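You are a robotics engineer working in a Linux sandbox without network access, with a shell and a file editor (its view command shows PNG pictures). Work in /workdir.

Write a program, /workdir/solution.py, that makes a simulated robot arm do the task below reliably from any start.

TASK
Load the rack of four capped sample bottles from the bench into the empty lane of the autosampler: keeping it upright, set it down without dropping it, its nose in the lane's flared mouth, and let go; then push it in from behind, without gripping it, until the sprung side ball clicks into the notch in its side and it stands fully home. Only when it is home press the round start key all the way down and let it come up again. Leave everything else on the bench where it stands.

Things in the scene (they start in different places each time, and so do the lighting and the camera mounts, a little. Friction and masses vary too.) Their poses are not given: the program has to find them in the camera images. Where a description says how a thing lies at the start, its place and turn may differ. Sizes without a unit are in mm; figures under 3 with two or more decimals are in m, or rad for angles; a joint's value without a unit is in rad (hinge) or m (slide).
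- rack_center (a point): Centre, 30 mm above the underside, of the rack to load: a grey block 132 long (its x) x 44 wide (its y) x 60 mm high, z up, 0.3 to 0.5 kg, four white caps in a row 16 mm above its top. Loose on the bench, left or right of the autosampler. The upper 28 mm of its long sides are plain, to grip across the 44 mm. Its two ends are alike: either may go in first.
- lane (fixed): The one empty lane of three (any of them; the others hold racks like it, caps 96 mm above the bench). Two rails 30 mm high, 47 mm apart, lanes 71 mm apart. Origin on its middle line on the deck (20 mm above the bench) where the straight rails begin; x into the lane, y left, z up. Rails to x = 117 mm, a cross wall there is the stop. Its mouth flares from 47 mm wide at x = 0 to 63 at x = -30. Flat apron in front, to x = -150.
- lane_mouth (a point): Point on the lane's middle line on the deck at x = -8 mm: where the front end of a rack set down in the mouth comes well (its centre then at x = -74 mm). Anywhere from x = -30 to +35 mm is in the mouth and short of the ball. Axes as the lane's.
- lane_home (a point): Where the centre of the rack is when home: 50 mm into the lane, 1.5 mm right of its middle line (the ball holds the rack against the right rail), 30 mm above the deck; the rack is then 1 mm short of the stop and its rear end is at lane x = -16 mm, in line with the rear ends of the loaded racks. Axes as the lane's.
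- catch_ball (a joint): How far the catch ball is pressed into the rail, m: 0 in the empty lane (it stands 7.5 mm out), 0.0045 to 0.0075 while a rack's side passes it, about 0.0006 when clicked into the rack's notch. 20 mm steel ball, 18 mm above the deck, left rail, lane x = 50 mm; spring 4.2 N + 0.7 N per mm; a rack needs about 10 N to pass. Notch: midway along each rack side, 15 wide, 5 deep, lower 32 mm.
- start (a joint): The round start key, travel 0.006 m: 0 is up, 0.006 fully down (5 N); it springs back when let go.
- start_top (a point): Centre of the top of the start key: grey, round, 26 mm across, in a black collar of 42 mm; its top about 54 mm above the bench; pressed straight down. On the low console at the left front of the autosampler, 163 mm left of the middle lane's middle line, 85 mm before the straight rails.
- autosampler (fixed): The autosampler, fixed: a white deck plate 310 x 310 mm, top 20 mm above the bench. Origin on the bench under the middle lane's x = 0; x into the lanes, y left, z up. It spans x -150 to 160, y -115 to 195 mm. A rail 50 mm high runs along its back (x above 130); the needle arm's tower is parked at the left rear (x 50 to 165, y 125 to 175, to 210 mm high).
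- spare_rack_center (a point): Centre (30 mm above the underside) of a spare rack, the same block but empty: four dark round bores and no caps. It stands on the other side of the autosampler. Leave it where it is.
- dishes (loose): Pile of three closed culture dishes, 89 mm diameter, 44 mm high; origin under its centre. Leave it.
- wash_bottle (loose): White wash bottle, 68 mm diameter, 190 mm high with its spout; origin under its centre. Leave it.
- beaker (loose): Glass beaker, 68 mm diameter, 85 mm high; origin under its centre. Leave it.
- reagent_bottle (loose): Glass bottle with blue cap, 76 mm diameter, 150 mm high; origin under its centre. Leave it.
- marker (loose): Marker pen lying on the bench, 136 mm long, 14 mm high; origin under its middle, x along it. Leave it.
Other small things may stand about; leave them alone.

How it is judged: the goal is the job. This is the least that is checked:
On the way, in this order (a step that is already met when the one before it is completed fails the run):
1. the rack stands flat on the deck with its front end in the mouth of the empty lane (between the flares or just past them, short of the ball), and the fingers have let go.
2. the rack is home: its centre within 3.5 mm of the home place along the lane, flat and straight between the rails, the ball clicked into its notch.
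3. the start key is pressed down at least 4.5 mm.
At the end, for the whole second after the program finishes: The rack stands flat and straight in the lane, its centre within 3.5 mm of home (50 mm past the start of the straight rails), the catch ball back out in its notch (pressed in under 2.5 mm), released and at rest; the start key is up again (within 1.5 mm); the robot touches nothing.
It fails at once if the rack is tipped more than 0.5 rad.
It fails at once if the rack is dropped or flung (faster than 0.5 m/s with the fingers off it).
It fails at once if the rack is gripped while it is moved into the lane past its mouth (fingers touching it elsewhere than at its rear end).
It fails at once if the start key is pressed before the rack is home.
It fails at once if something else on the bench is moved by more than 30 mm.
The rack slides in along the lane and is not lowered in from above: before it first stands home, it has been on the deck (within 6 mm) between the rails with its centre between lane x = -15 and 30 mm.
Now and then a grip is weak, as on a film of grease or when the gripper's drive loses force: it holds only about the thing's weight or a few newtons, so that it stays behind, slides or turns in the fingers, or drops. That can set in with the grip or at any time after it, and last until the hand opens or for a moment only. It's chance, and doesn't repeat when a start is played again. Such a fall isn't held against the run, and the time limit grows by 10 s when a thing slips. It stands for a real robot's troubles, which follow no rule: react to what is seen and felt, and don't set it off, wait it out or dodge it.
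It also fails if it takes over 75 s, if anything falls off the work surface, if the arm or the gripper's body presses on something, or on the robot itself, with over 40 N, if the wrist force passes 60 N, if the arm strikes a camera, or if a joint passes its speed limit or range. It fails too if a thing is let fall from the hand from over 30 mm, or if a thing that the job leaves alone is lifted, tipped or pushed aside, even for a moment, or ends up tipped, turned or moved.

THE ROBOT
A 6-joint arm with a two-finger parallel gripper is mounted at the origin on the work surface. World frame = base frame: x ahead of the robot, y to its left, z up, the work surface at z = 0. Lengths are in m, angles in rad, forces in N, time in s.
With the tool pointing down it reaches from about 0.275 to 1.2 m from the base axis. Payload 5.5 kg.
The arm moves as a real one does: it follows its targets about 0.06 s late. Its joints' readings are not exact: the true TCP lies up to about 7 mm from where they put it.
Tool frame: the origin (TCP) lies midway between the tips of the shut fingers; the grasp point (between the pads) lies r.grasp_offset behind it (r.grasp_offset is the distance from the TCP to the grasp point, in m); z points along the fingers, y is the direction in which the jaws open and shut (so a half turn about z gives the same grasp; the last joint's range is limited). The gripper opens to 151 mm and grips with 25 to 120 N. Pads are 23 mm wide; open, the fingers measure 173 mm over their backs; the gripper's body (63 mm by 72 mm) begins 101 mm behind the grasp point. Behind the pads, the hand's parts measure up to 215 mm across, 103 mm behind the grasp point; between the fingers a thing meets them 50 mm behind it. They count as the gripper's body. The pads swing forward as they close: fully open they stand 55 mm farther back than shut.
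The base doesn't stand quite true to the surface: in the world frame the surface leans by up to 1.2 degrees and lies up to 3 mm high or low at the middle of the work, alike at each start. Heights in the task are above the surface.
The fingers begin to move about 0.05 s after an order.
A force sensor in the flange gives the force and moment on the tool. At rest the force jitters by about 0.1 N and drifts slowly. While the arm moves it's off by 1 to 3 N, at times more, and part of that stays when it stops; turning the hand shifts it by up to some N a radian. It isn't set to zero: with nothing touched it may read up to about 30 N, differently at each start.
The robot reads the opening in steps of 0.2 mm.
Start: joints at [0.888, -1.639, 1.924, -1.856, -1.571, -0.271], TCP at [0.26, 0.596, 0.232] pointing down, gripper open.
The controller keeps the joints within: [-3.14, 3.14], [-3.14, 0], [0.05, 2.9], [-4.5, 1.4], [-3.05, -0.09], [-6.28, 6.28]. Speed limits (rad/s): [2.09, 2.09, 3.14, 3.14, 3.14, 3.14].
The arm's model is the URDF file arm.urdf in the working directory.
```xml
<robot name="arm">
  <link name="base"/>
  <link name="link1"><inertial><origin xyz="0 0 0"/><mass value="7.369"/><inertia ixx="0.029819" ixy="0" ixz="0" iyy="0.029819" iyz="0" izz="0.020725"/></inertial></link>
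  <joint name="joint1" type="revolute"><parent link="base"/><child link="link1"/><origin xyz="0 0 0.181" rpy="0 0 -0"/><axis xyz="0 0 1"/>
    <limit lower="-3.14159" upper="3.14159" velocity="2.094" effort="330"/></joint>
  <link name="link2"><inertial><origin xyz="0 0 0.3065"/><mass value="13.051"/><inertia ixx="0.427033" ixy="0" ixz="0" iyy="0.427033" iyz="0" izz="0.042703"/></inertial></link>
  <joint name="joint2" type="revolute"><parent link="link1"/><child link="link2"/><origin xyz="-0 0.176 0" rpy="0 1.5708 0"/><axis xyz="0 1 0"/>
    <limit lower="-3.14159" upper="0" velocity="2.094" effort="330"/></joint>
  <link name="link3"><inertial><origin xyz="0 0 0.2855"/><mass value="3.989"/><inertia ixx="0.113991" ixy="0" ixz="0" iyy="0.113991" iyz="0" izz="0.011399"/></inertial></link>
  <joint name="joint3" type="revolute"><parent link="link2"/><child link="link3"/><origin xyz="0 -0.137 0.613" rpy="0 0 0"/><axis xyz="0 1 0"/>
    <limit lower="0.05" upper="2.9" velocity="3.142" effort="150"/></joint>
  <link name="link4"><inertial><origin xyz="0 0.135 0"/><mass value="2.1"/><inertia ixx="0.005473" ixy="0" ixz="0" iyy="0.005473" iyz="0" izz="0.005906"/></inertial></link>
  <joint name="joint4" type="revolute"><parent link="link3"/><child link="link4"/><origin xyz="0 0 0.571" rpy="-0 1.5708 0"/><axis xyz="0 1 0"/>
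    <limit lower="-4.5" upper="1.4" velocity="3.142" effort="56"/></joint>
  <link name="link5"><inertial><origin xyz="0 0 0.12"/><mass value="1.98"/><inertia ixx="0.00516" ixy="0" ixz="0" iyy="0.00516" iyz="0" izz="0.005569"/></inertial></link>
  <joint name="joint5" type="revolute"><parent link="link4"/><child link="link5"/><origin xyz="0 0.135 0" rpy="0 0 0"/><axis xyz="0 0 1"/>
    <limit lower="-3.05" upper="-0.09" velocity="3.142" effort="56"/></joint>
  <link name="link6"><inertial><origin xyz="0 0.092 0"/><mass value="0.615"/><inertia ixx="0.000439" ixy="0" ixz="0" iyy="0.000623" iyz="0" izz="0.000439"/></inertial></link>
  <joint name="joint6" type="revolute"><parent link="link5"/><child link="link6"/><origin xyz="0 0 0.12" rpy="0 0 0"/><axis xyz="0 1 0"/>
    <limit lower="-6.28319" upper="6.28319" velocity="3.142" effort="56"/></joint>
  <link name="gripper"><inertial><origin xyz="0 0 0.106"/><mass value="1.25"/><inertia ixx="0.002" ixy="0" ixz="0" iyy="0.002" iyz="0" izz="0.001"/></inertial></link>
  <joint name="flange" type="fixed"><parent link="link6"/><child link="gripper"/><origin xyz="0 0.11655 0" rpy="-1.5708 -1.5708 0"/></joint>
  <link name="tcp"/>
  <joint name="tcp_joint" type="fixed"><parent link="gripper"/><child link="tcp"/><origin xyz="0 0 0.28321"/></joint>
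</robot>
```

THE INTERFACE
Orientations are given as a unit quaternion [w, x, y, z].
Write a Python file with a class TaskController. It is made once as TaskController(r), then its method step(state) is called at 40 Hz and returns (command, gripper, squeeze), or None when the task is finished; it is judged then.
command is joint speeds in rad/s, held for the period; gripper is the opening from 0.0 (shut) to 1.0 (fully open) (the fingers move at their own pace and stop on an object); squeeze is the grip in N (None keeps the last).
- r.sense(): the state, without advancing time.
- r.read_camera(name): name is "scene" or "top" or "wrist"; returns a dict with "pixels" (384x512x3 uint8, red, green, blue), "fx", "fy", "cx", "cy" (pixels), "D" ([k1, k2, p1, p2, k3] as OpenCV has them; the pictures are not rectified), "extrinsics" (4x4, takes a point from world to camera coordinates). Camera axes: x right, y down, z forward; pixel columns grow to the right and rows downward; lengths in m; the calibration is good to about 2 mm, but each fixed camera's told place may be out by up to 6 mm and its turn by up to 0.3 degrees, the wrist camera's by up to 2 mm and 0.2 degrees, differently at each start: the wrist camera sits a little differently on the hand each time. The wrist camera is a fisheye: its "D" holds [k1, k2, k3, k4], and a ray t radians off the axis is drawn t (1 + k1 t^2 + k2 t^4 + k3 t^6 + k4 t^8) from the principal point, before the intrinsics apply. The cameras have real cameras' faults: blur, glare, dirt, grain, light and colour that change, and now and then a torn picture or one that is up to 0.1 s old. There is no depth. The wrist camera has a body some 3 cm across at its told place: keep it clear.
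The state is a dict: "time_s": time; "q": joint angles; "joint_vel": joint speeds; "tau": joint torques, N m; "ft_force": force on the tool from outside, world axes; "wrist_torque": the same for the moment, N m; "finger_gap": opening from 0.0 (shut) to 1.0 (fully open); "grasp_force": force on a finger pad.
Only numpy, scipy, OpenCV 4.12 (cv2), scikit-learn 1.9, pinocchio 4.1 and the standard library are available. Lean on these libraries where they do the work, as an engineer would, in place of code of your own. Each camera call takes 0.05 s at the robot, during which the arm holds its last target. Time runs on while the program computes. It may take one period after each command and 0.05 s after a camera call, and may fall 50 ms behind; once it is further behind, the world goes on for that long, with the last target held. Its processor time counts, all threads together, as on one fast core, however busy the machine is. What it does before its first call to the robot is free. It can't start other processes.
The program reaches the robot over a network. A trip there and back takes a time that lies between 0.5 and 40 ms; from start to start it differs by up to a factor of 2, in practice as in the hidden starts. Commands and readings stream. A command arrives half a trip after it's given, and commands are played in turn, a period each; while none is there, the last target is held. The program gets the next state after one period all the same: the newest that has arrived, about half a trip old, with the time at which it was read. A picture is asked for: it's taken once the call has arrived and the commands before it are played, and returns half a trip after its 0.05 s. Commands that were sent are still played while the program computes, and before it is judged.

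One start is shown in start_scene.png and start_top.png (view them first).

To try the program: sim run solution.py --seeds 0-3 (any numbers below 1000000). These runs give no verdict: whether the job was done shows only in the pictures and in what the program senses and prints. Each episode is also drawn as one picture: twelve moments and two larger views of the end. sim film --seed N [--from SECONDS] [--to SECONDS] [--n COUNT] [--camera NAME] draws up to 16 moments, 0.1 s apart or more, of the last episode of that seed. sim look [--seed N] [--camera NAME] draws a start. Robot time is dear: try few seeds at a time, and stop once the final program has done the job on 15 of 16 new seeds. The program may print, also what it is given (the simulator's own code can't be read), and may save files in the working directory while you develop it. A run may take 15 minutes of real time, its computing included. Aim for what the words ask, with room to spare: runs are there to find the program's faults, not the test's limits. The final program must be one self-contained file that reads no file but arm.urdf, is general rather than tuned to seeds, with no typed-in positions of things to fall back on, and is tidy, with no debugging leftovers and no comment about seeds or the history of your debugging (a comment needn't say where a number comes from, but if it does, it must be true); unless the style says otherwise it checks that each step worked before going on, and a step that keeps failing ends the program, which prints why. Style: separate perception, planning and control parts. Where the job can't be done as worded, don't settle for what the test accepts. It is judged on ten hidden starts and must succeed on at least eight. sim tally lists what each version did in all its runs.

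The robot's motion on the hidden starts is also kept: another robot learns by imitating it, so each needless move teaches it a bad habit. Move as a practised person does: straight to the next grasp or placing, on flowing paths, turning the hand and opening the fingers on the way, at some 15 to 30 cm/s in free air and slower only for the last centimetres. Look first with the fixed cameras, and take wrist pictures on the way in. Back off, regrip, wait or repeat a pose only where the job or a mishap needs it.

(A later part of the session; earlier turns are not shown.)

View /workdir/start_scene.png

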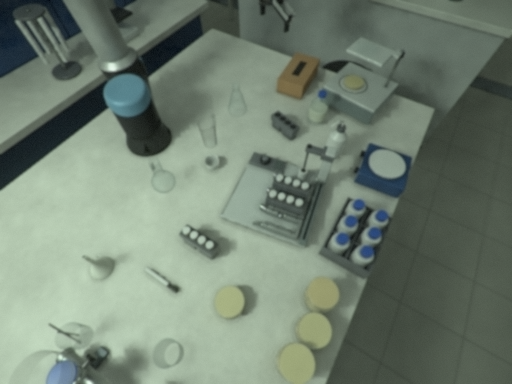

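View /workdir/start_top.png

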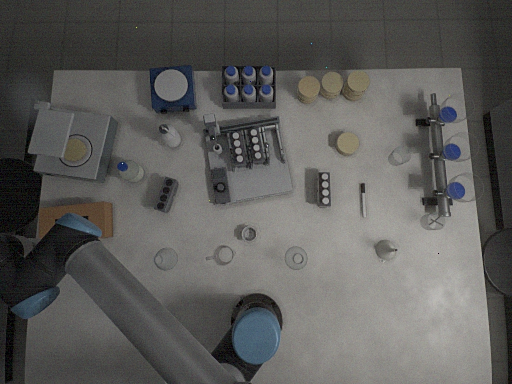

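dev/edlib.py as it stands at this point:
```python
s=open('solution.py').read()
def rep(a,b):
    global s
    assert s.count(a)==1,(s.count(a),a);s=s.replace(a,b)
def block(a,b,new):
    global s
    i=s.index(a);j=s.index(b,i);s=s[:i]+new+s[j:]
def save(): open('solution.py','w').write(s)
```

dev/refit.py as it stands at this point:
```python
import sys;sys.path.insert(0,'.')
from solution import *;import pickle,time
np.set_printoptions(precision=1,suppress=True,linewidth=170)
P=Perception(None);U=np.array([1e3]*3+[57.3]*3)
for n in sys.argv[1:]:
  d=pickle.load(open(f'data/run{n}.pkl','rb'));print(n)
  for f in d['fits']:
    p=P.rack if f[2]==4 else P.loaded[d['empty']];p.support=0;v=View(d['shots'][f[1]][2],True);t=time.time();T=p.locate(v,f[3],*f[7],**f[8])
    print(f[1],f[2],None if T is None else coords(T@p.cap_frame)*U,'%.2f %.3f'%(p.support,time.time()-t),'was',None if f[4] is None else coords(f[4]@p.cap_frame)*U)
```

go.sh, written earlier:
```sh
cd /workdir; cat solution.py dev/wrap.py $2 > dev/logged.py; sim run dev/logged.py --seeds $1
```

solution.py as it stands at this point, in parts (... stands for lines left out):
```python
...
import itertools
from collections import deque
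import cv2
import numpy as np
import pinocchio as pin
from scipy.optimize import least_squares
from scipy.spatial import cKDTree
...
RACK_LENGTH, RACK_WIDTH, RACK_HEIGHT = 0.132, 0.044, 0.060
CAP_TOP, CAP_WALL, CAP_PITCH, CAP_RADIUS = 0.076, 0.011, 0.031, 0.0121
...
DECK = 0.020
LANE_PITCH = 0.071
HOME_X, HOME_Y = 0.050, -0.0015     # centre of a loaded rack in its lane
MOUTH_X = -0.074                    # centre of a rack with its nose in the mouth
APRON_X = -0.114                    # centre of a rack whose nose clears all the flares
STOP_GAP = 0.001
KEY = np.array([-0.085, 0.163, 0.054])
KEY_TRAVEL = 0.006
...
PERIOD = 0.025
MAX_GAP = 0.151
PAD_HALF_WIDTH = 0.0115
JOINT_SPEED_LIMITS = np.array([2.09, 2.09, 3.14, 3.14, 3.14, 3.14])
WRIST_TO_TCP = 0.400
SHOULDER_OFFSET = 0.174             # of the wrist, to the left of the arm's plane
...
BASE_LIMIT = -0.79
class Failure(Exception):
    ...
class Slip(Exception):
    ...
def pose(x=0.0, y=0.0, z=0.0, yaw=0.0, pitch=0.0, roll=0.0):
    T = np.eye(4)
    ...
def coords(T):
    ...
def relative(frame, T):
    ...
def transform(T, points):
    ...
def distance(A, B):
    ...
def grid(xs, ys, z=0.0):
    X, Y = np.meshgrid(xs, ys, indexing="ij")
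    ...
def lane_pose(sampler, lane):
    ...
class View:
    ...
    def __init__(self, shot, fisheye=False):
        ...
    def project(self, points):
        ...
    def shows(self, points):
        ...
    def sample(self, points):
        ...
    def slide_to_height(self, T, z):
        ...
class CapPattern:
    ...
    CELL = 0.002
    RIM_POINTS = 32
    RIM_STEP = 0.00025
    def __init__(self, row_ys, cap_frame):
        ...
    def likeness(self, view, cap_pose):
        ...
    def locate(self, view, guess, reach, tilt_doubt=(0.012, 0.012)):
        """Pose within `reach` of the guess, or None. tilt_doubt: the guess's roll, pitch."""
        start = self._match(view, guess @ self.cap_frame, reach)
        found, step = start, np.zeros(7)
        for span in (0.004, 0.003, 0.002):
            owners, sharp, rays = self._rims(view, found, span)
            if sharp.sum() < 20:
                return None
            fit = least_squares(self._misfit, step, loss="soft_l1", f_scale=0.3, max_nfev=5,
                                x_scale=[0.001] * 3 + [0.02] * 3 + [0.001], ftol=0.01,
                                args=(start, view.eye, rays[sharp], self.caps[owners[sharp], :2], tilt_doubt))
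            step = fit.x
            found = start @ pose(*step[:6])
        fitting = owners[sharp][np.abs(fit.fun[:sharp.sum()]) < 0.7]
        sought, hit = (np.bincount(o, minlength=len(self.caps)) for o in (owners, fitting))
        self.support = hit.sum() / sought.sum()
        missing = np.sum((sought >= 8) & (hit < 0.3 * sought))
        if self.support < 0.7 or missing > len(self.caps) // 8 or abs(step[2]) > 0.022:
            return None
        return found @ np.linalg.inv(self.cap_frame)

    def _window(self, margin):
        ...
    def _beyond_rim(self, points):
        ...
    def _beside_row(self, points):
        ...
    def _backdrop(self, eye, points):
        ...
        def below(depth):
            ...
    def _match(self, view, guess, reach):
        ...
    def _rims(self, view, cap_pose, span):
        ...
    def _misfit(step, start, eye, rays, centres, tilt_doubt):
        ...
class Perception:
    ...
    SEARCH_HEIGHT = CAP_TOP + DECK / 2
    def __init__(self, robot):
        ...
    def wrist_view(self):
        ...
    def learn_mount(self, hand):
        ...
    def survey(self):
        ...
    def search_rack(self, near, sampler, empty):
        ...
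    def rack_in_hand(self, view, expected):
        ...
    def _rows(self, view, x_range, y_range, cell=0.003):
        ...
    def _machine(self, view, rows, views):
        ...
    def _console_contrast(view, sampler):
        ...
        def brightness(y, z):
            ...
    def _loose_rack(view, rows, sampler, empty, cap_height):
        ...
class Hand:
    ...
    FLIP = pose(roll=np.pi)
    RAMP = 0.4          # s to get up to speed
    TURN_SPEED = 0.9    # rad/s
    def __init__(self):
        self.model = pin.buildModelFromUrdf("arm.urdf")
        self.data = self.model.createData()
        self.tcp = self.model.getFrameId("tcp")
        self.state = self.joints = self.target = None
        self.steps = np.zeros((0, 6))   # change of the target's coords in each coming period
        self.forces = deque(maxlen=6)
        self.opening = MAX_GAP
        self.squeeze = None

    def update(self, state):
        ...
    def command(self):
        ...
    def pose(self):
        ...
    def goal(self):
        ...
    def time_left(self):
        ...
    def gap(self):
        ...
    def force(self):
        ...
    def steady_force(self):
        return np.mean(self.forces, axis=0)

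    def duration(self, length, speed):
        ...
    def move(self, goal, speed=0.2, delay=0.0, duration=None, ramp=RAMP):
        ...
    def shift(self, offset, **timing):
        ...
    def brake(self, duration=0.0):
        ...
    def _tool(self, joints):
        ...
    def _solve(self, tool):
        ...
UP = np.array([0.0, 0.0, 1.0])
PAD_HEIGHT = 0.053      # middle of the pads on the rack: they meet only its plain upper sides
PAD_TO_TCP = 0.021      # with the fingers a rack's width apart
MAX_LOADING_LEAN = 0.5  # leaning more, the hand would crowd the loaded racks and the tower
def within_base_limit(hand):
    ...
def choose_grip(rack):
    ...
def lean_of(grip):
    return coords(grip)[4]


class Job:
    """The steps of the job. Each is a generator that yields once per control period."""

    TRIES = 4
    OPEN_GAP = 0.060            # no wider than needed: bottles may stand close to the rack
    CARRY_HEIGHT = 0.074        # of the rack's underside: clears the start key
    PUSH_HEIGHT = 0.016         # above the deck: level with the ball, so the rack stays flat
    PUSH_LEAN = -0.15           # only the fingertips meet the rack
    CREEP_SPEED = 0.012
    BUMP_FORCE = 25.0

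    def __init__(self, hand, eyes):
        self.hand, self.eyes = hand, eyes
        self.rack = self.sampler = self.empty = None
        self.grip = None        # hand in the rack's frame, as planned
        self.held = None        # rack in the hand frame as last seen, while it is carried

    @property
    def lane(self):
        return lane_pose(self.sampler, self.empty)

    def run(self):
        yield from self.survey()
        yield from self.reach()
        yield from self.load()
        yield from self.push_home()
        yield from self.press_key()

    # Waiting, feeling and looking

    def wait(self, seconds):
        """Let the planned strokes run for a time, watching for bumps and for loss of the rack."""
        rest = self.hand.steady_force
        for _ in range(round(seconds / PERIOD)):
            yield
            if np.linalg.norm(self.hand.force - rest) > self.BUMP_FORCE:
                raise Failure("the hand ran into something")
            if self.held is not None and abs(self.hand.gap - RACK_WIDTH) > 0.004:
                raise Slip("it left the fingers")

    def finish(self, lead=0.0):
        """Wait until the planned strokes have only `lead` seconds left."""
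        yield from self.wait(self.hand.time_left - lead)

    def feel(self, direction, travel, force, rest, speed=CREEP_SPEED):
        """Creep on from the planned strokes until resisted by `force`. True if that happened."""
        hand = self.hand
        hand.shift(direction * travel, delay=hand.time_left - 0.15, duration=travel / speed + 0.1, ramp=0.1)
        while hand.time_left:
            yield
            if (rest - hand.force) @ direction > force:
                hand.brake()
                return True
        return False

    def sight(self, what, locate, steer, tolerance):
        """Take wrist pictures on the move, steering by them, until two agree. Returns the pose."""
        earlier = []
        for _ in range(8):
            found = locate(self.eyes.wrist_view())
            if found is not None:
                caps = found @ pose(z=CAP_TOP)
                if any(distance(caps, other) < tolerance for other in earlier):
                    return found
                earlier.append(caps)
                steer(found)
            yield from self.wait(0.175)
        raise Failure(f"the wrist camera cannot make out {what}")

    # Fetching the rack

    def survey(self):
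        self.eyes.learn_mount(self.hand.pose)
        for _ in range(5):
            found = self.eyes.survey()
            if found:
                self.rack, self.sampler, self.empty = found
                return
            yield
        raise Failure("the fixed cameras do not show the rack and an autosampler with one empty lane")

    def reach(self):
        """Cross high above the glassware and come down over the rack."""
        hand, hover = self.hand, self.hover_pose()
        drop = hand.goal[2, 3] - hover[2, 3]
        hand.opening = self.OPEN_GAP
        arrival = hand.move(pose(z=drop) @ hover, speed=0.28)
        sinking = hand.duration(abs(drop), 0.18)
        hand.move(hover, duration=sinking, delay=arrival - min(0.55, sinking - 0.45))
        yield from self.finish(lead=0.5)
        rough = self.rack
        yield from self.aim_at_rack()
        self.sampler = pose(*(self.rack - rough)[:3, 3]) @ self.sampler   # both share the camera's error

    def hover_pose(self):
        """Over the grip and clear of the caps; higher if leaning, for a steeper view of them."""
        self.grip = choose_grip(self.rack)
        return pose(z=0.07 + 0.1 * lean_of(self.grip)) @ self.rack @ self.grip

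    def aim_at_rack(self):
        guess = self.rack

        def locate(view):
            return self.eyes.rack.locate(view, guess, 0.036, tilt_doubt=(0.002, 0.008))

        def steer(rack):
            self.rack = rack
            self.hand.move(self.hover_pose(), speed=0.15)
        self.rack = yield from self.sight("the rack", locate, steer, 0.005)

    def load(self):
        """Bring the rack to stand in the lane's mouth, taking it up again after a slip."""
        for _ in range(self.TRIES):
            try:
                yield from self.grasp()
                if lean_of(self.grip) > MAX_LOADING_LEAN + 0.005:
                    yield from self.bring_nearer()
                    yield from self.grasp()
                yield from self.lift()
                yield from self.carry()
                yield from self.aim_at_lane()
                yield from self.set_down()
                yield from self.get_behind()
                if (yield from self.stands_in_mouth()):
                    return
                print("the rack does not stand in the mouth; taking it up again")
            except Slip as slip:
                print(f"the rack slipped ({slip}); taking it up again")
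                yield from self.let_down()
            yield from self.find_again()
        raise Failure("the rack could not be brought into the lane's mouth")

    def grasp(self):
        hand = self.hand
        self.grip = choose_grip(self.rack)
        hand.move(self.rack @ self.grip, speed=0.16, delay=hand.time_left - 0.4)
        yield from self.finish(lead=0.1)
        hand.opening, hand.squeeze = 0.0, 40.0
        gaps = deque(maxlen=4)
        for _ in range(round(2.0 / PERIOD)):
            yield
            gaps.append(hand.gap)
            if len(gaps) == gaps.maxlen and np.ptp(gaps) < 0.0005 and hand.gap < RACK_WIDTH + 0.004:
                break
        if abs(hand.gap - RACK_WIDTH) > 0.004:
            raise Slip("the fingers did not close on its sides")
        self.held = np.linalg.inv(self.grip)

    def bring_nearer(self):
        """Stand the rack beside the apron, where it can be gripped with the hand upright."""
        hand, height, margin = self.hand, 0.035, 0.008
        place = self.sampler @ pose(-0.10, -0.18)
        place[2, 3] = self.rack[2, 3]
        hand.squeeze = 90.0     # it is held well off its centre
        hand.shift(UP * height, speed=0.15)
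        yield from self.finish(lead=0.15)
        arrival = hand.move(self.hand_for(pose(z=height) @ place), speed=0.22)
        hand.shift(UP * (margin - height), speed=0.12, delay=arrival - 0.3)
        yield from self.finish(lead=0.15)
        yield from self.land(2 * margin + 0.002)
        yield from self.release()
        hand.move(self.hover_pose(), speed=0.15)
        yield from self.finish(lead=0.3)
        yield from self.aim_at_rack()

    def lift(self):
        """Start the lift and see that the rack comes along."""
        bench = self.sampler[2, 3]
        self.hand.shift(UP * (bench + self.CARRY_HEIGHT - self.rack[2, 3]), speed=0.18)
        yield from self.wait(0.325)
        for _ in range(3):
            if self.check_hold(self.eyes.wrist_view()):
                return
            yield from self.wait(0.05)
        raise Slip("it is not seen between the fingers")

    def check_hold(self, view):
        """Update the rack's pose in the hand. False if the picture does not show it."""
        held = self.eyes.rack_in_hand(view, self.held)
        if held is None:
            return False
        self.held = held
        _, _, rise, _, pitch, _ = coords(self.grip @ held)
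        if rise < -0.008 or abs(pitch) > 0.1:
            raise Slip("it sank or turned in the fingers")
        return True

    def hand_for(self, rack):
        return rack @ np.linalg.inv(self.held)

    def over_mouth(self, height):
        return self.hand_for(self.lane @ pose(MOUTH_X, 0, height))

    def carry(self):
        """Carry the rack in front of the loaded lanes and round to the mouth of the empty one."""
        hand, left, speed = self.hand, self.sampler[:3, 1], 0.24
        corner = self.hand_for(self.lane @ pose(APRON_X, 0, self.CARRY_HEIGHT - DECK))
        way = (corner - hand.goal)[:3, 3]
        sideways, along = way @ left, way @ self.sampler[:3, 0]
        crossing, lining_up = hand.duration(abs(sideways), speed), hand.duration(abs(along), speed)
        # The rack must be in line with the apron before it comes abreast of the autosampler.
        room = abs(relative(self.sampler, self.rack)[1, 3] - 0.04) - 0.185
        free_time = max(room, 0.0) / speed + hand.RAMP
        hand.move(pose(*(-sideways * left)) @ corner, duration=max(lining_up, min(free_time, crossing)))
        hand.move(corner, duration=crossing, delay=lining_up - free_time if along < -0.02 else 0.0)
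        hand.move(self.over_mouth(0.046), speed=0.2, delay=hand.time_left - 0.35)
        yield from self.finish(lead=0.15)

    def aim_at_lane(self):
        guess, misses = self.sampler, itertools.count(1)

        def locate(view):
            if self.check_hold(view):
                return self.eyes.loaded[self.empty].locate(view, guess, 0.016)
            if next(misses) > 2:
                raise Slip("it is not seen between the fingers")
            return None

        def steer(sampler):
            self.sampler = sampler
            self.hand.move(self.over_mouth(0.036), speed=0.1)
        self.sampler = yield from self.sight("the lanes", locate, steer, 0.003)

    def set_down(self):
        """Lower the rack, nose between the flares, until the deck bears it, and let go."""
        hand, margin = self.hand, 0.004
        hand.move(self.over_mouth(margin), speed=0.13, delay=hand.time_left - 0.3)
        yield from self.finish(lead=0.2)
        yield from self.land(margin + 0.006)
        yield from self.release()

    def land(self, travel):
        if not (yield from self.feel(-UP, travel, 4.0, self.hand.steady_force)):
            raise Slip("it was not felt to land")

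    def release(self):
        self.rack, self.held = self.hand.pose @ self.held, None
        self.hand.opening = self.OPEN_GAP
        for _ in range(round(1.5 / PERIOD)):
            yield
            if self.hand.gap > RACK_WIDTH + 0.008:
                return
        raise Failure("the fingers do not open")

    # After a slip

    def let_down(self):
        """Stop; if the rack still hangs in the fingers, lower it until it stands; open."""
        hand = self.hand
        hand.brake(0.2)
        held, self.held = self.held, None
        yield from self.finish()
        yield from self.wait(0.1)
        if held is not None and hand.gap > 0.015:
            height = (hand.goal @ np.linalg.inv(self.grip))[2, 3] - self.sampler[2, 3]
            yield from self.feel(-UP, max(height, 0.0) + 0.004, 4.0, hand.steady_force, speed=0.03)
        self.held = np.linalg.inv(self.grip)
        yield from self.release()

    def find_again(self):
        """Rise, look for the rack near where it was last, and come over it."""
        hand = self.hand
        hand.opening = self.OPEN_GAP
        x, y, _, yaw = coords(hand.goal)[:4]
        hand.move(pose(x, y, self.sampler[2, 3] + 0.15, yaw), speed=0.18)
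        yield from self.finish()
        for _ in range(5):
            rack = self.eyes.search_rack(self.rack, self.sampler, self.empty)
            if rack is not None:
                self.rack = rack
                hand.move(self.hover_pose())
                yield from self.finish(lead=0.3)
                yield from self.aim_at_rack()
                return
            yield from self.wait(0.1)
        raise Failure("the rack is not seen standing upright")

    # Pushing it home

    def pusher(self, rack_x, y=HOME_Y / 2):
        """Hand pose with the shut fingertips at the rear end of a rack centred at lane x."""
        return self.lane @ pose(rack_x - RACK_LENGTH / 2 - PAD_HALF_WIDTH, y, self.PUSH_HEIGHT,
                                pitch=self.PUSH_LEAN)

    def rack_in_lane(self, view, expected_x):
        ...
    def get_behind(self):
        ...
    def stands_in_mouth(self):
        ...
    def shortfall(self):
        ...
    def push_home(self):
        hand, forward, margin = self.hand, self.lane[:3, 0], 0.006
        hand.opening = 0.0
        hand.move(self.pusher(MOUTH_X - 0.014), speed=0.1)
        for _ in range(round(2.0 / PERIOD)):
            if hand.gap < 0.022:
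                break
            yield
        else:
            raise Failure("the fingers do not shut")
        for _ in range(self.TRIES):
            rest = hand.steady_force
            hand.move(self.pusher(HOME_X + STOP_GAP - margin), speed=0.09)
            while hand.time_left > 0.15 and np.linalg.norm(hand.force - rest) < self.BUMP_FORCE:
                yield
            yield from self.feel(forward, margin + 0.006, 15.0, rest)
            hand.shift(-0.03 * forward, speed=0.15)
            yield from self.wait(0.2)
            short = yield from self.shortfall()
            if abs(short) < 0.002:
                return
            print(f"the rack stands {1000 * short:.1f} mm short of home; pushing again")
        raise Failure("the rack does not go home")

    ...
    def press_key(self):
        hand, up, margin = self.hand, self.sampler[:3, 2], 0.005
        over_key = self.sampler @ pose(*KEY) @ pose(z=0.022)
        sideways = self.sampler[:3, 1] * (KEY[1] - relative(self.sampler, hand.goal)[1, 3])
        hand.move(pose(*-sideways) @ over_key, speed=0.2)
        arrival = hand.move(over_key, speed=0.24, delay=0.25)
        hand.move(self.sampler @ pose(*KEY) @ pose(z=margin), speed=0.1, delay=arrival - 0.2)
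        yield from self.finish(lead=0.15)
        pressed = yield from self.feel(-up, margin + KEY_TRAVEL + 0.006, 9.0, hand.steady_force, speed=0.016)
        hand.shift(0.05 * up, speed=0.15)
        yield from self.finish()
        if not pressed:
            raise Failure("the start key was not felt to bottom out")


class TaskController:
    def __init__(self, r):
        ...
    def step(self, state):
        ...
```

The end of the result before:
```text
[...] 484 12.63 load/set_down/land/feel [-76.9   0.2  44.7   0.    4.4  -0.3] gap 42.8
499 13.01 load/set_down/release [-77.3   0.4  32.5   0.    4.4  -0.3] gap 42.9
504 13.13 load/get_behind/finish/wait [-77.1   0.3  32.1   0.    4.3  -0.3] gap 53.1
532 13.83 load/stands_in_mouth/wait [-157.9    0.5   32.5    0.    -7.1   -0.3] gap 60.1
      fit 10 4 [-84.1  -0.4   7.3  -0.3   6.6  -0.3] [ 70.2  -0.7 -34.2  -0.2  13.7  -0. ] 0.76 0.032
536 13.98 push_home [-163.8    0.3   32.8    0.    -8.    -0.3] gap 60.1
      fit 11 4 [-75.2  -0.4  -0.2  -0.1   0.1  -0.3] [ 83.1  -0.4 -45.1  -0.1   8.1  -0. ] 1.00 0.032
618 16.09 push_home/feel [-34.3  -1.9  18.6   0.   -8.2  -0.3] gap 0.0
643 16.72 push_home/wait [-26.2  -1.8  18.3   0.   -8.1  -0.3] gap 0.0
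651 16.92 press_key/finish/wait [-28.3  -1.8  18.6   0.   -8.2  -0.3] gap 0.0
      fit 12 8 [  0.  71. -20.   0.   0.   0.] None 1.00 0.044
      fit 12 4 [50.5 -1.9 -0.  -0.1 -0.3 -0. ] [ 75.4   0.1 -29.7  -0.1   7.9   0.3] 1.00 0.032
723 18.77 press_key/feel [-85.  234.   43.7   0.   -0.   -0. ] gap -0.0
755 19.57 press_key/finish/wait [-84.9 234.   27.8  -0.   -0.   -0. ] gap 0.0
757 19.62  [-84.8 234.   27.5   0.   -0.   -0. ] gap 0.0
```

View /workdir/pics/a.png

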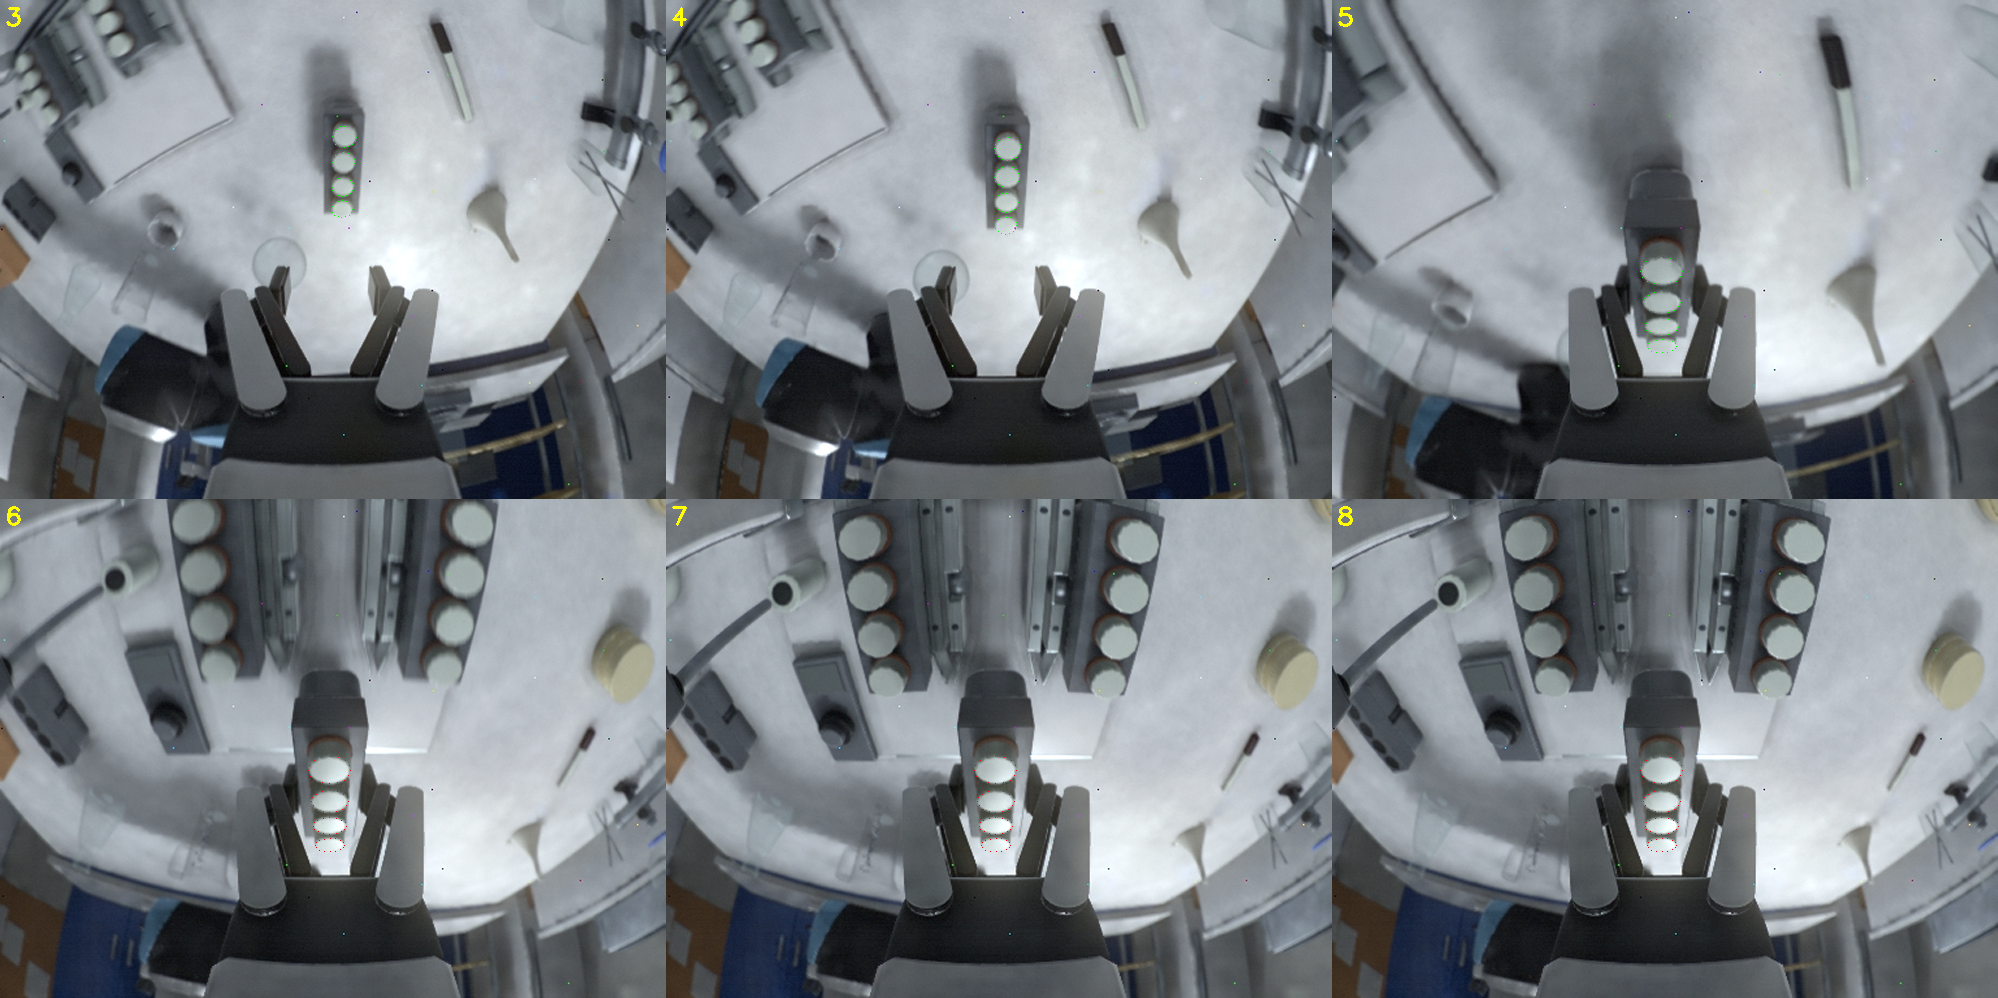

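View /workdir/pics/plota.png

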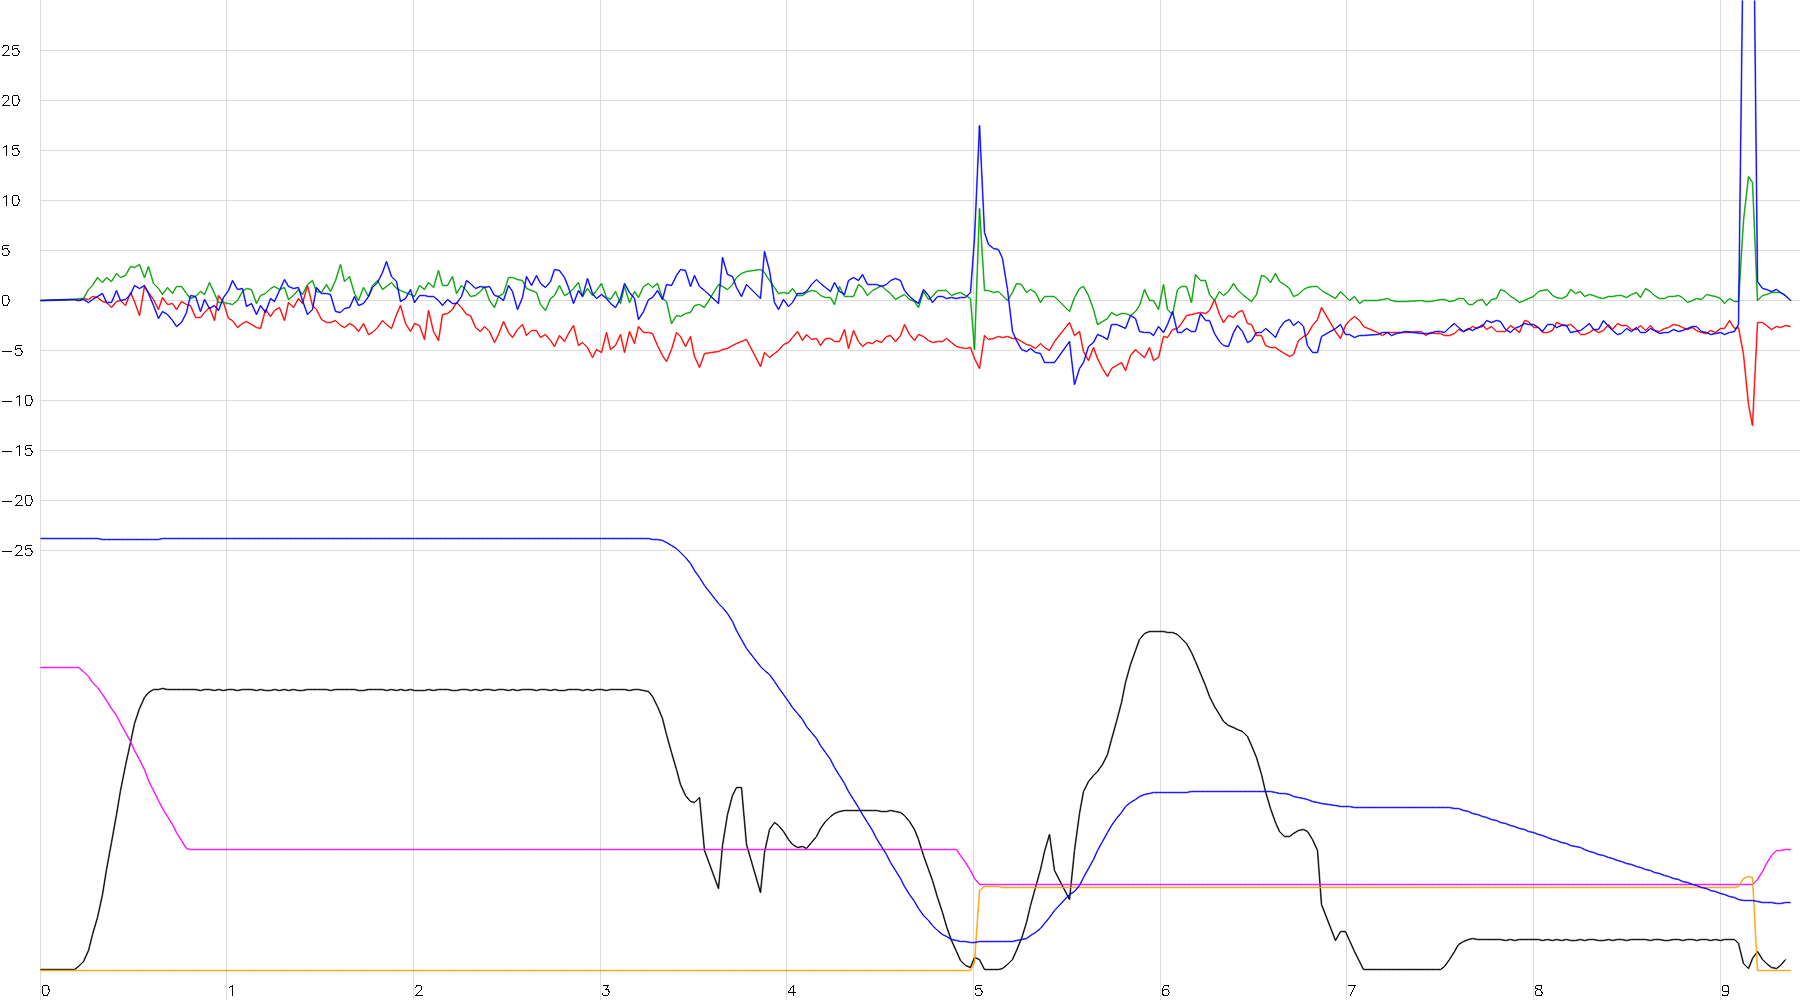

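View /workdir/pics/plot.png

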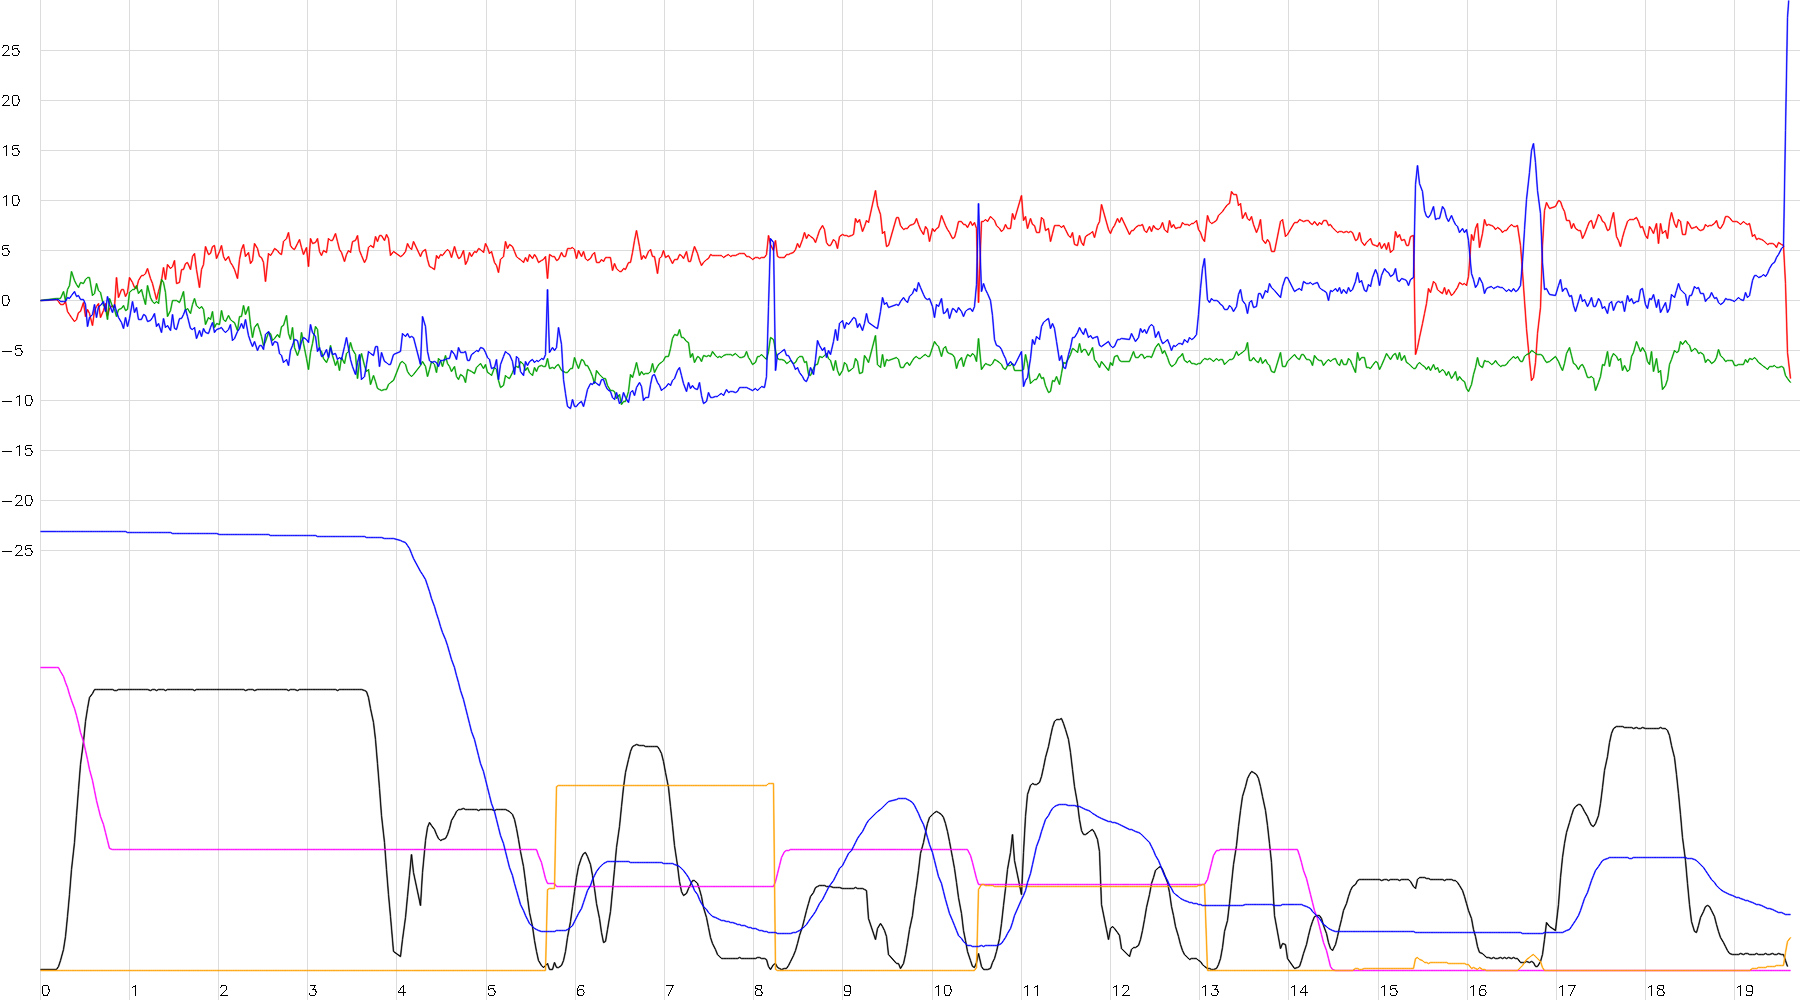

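```bash
cd /workdir; cat > dev/ed5.py <<'E'
from edlib import *
block('''        start = self._match(view, guess @''','''        found, step = start''','''        guess = guess @ self.cap_frame
        found = self._fit(view, self._match(view, guess, reach), tilt_doubt)
        if found is None:       # glare can mislead the coarse match and still leave the rims
            found = self._fit(view, guess, tilt_doubt)
        return None if found is None else found @ np.linalg.inv(self.cap_frame)

    def _fit(self, view, start, tilt_doubt):
        """Pose of the cap tops that fits the rims near `start`; None if too few of them agree."""
''')
rep('''        return found @ np.linalg.inv(self.cap_frame)

    def _window''','''        return found

    def _window''')
block('    def wait(self','    def sight(','''    def wait(self, seconds):
        """Let the planned strokes run for a time, watching for bumps and for loss of the rack."""
        hand = self.hand
        for _ in range(round(seconds / PERIOD)):
            yield
            if self.held is not None and abs(hand.gap - RACK_WIDTH) > 0.005:
                raise Slip("it left the fingers")
            if np.linalg.norm(hand.force - hand.idle_force) > self.BUMP_FORCE:
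                raise Failure("the hand ran into something")

    def finish(self, lead=0.0):
        """Wait until the planned strokes have only `lead` seconds left."""
        yield from self.wait(self.hand.time_left - lead)

    def until(self, condition, timeout):
        """Wait for a condition. True if it came in time."""
        for _ in range(round(timeout / PERIOD)):
            if condition():
                return True
            yield
        return condition()

    def feel(self, direction, travel, force, rest, speed=CREEP_SPEED):
        """Creep on from the planned strokes until resisted by `force`. True if that happened."""
        hand = self.hand
        hand.shift(direction * travel, delay=hand.time_left - 0.15, duration=travel / speed + 0.1, ramp=0.1)
        touched = yield from self.until(lambda: (rest - hand.force) @ direction > force, hand.time_left + 0.1)
        if touched:
            hand.brake()
            hand.shift(-direction * speed * 0.04, duration=PERIOD)   # the target runs ahead of the arm
        return touched

    def back_off(self, offset):
        """Start away from a contact and wait until it is undone."""
        self.hand.shift(offset, speed=0.15)
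        for _ in range(round(0.2 / PERIOD)):
            yield

''')
rep("self.forces = deque(maxlen=6)","self.forces = deque(maxlen=60)")
rep('''        return np.mean(self.forces, axis=0)
''','''        return np.mean(list(self.forces)[-6:], axis=0)

    @property
    def idle_force(self):
        """The sensor's slowly wandering reading when nothing is touched."""
        return np.median(self.forces, axis=0)
''')
block('    def hover_pose','    def load(','''    def grip_pose(self):
        self.grip = choose_grip(self.rack)
        return self.rack @ self.grip

    def hover_pose(self):
        """Over the grip and clear of the caps; higher if leaning, for a steeper view of them."""
        grip = self.grip_pose()
        return pose(z=0.07 + 0.1 * lean_of(self.grip)) @ grip

    def aim_at_rack(self, destination):
        """Sight the rack, keeping the hand headed for the pose that destination() gives."""
        guess = self.rack

        def locate(view):
            return self.eyes.rack.locate(view, guess, 0.036, tilt_doubt=(0.002, 0.008))

        def steer(rack):
            self.rack = rack
            self.hand.move(destination(), speed=0.15)
        self.rack = yield from self.sight("the rack", locate, steer, 0.005)

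''')
rep('''        rough = self.rack
        yield from self.aim_at_rack()''','''        rough = self.rack
        yield from self.aim_at_rack(self.hover_pose)''')
rep('''        self.grip = choose_grip(self.rack)
        hand.move(self.rack @ self.grip, speed=0.16''','''        hand.move(self.grip_pose(), speed=0.16''')
block('''        gaps = deque''','''        self.held = np.linalg.inv(self.grip)

    def bring''','''        yield from self.until(lambda: hand.gap < RACK_WIDTH + 0.001, 1.0)
        for _ in range(3):      # the squeeze builds up
            yield
        if abs(hand.gap - RACK_WIDTH) > 0.005:
            raise Slip("the fingers did not close on its sides")
''')
rep('''        yield from self.finish(lead=0.15)
        arrival =''','''        yield from self.finish(lead=0.25)
        arrival =''')
rep('''        yield from self.land(2 * margin + 0.002)
        yield from self.release()
        hand.move(self.hover_pose(), speed=0.15)
        yield from self.finish(lead=0.3)
        yield from self.aim_at_rack()
''','''        yield from self.land(2 * margin + 0.002)
        hand.move(self.grip_pose(), speed=0.15)
        yield from self.finish(lead=0.2)
        yield from self.aim_at_rack(self.grip_pose)
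''')
block('    def lift(self)','    def hand_for','''    def lift(self):
        """Start the lift and see that the rack comes along."""
        hand = self.hand
        hand.shift(UP * (self.sampler[2, 3] + self.CARRY_HEIGHT - self.rack[2, 3]), speed=0.18)
        yield from self.wait(0.325)
        if not self.check_hold(self.eyes.wrist_view()):
            yield from self.finish(lead=0.15)   # a rack that stayed behind lets the fingers close
            self.check_hold(self.eyes.wrist_view())

    def check_hold(self, view):
        """Update the rack's pose in the hand. False if the picture does not show it."""
        held = self.eyes.rack_in_hand(view, self.held)
        if held is None:
            return False
        self.held = held
        _, _, rise, _, pitch, _ = coords(self.grip @ held)
        if rise < -0.009 or abs(pitch) > 0.12:
            raise Slip("it sank or turned in the fingers")
        return True

''')
rep("crossing, lining_up = hand.duration(abs(sideways), speed), hand","crossing, lining_up = hand.duration(np.hypot(sideways, along), speed), hand")
block('    def aim_at_lane','    # After a slip','''    def set_down(self):
        """Sight the lane, and lower the rack with its nose between the flares."""
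        hand, guess, hold_seen = self.hand, self.sampler, []

        def locate(view):
            hold_seen.append(self.check_hold(view))
            return self.eyes.loaded[self.empty].locate(view, guess, 0.016)

        def steer(sampler):
            self.sampler = sampler
            hand.move(self.over_mouth(0.036), speed=0.1)
        self.sampler = yield from self.sight("the lanes", locate, steer, 0.003)
        margin = 0.004 if any(hold_seen) else 0.025     # unseen, it may hang lower than thought
        hand.move(self.over_mouth(margin), speed=0.13, delay=hand.time_left - 0.3)
        yield from self.finish(lead=0.2)
        yield from self.land(margin + 0.006)

    def land(self, travel, speed=CREEP_SPEED):
        """Feel for the rack to be borne, and let go. In a weak grip it slides up unfelt."""
        yield from self.feel(-UP, travel, 6.0, self.hand.steady_force, speed)
        yield from self.release()

    def release(self):
        hand = self.hand
        if self.held is not None:
            self.rack, self.held = hand.pose @ self.held, None
        hand.opening = self.OPEN_GAP
        if not (yield from self.until(lambda: hand.gap > RACK_WIDTH + 0.008, 2.0)):
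            raise Failure("the fingers do not open")

''')
rep('''                yield from self.aim_at_lane()
''','')
block('    def let_down','    # Pushing it home','''    def let_down(self):
        """Stop; if the rack still hangs in the fingers, lower it until it stands; open."""
        hand = self.hand
        hand.brake(0.15)
        held, self.held = self.held, None
        yield from self.until(lambda: False, 0.3)
        if held is not None:
            self.rack = hand.pose @ held
        if held is not None and hand.gap > RACK_WIDTH - 0.005:
            yield from self.land(max(self.rack[2, 3] - self.sampler[2, 3], 0.0) + 0.012, speed=0.02)
        else:
            yield from self.release()

    def find_again(self):
        """Rise, look for the rack near where it was last, and come over it."""
        hand = self.hand
        x, y, z = hand.goal[:3, 3]
        top = self.sampler[2, 3] + 0.16
        arrival = hand.shift(UP * (top - z), speed=0.18)
        hand.move(pose(x, y, top, coords(hand.goal)[3]), delay=arrival - 0.4)
        yield from self.finish(lead=0.1)
        for _ in range(5):
            rack = self.eyes.search_rack(self.rack, self.sampler, self.empty)
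            if rack is not None:
                self.rack = rack
                hand.move(self.hover_pose())
                yield from self.finish(lead=0.25)
                yield from self.aim_at_rack(self.hover_pose)
                return
            yield from self.wait(0.1)
        raise Failure("the rack is not seen standing upright")

''')
block('''        for _ in range(round(2.0 / PERIOD)):
            if hand.gap < 0.022''','''            raise Failure("the fingers do not shut")''','''        if not (yield from self.until(lambda: hand.gap < 0.022, 2.0)):
''')
rep('''            while hand.time_left > 0.15 and np.linalg.norm(hand.force - rest) < self.BUMP_FORCE:
                yield
            yield from self.feel(forward, margin + 0.006, 15.0, rest)
            hand.shift(-0.03 * forward, speed=0.15)
            yield from self.wait(0.2)
''','''            if (yield from self.until(lambda: (rest - hand.force) @ forward > self.BUMP_FORCE,
                                      hand.time_left - 0.15)):
                hand.brake()
            else:
                yield from self.feel(forward, margin + 0.007, 14.0, rest)
            yield from self.back_off(-0.03 * forward)
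''')
rep("        hand.shift(0.05 * up, speed=0.15)\n","        yield from self.back_off(0.05 * up)\n")
save()
E
PYTHONPATH=dev python3 dev/ed5.py; python3 dev/refit.py 561565;  sh dev/go.sh 1-6; sim tally | tail -2
```

```text
561565
3 4 [ 379.9 -267.1   71.7   -9.2   -0.3    0. ] 0.95 0.038 was [ 379.9 -267.1   71.7   -9.2   -0.3    0. ]
4 4 [ 380.3 -267.1   72.5   -9.1   -0.1    0. ] 0.89 0.035 was [ 380.3 -267.1   72.5   -9.1   -0.1    0. ]
5 4 [ 375.9 -265.3   87.7   -8.8    0.3    0. ] 1.00 0.030 was [ 375.9 -265.3   87.7   -8.8    0.3    0. ]
6 4 [487.7 -22.4 136.3  10.6   0.9  -0. ] 1.00 0.039 was None
7 4 [499.3 -20.3 136.2  10.6   0.4  -0. ] 1.00 0.032 was None
8 4 [498.9 -20.4 135.9  10.7   0.4  -0. ] 1.00 0.049 was None
seed 1: ran (16.72 s)
  peaks (forces smoothed over 0.04 s; joint_speed as a share of its limit): {'wrist_N': 23.83, 'joint_speed': 0.48}
  printed:
    done: the rack is home and the start key has been pressed
    log 561565 lane 0
seed 2: ran (14.93 s)
  peaks (forces smoothed over 0.04 s; joint_speed as a share of its limit): {'wrist_N': 28.14, 'joint_speed': 0.42}
  printed:
    done: the rack is home and the start key has been pressed
    log 785219 lane -1
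seed 3: ran (16.77 s)
  peaks (forces smoothed over 0.04 s; joint_speed as a share of its limit): {'wrist_N': 28.68, 'joint_speed': 0.54}
  printed:
    done: the rack is home and the start key has been pressed
    log 886788 lane 1
seed 4: ran (15.92 s)
  peaks (forces smoothed over 0.04 s; joint_speed as a share of its limit): {'wrist_N': 27.5, 'joint_speed': 0.5}
  printed:
    done: the rack is home and the start key has been pressed
    log 136830 lane 0
seed 5: ran (15.37 s)
  peaks (forces smoothed over 0.04 s; joint_speed as a share of its limit): {'wrist_N': 25.52, 'joint_speed': 0.35}
  printed:
    done: the rack is home and the start key has been pressed
    log 215982 lane -1
seed 6: ran (15.41 s)
  peaks (forces smoothed over 0.04 s; joint_speed as a share of its limit): {'wrist_N': 27.83, 'joint_speed': 0.36}
  printed:
    done: the rack is home and the start key has been pressed
    log 794409 lane -1
seed 1 drawn, picture: /workdir/pics/film_51_1.png
seed 2 drawn, picture: /workdir/pics/film_51_2.png
seed 3 drawn, picture: /workdir/pics/film_51_3.png
seed 4 drawn, picture: /workdir/pics/film_51_4.png
seed 5 drawn, picture: /workdir/pics/film_51_5.png
seed 6 drawn, picture: /workdir/pics/film_51_6.png
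6 run
version 8, dev/logged.py: 6 runs, on seeds 1-6; peak wrist force 29 N, highest fall 0 mm, largest shift of a thing to be left alone 0 mm
The program as it stands hasn't run.
```

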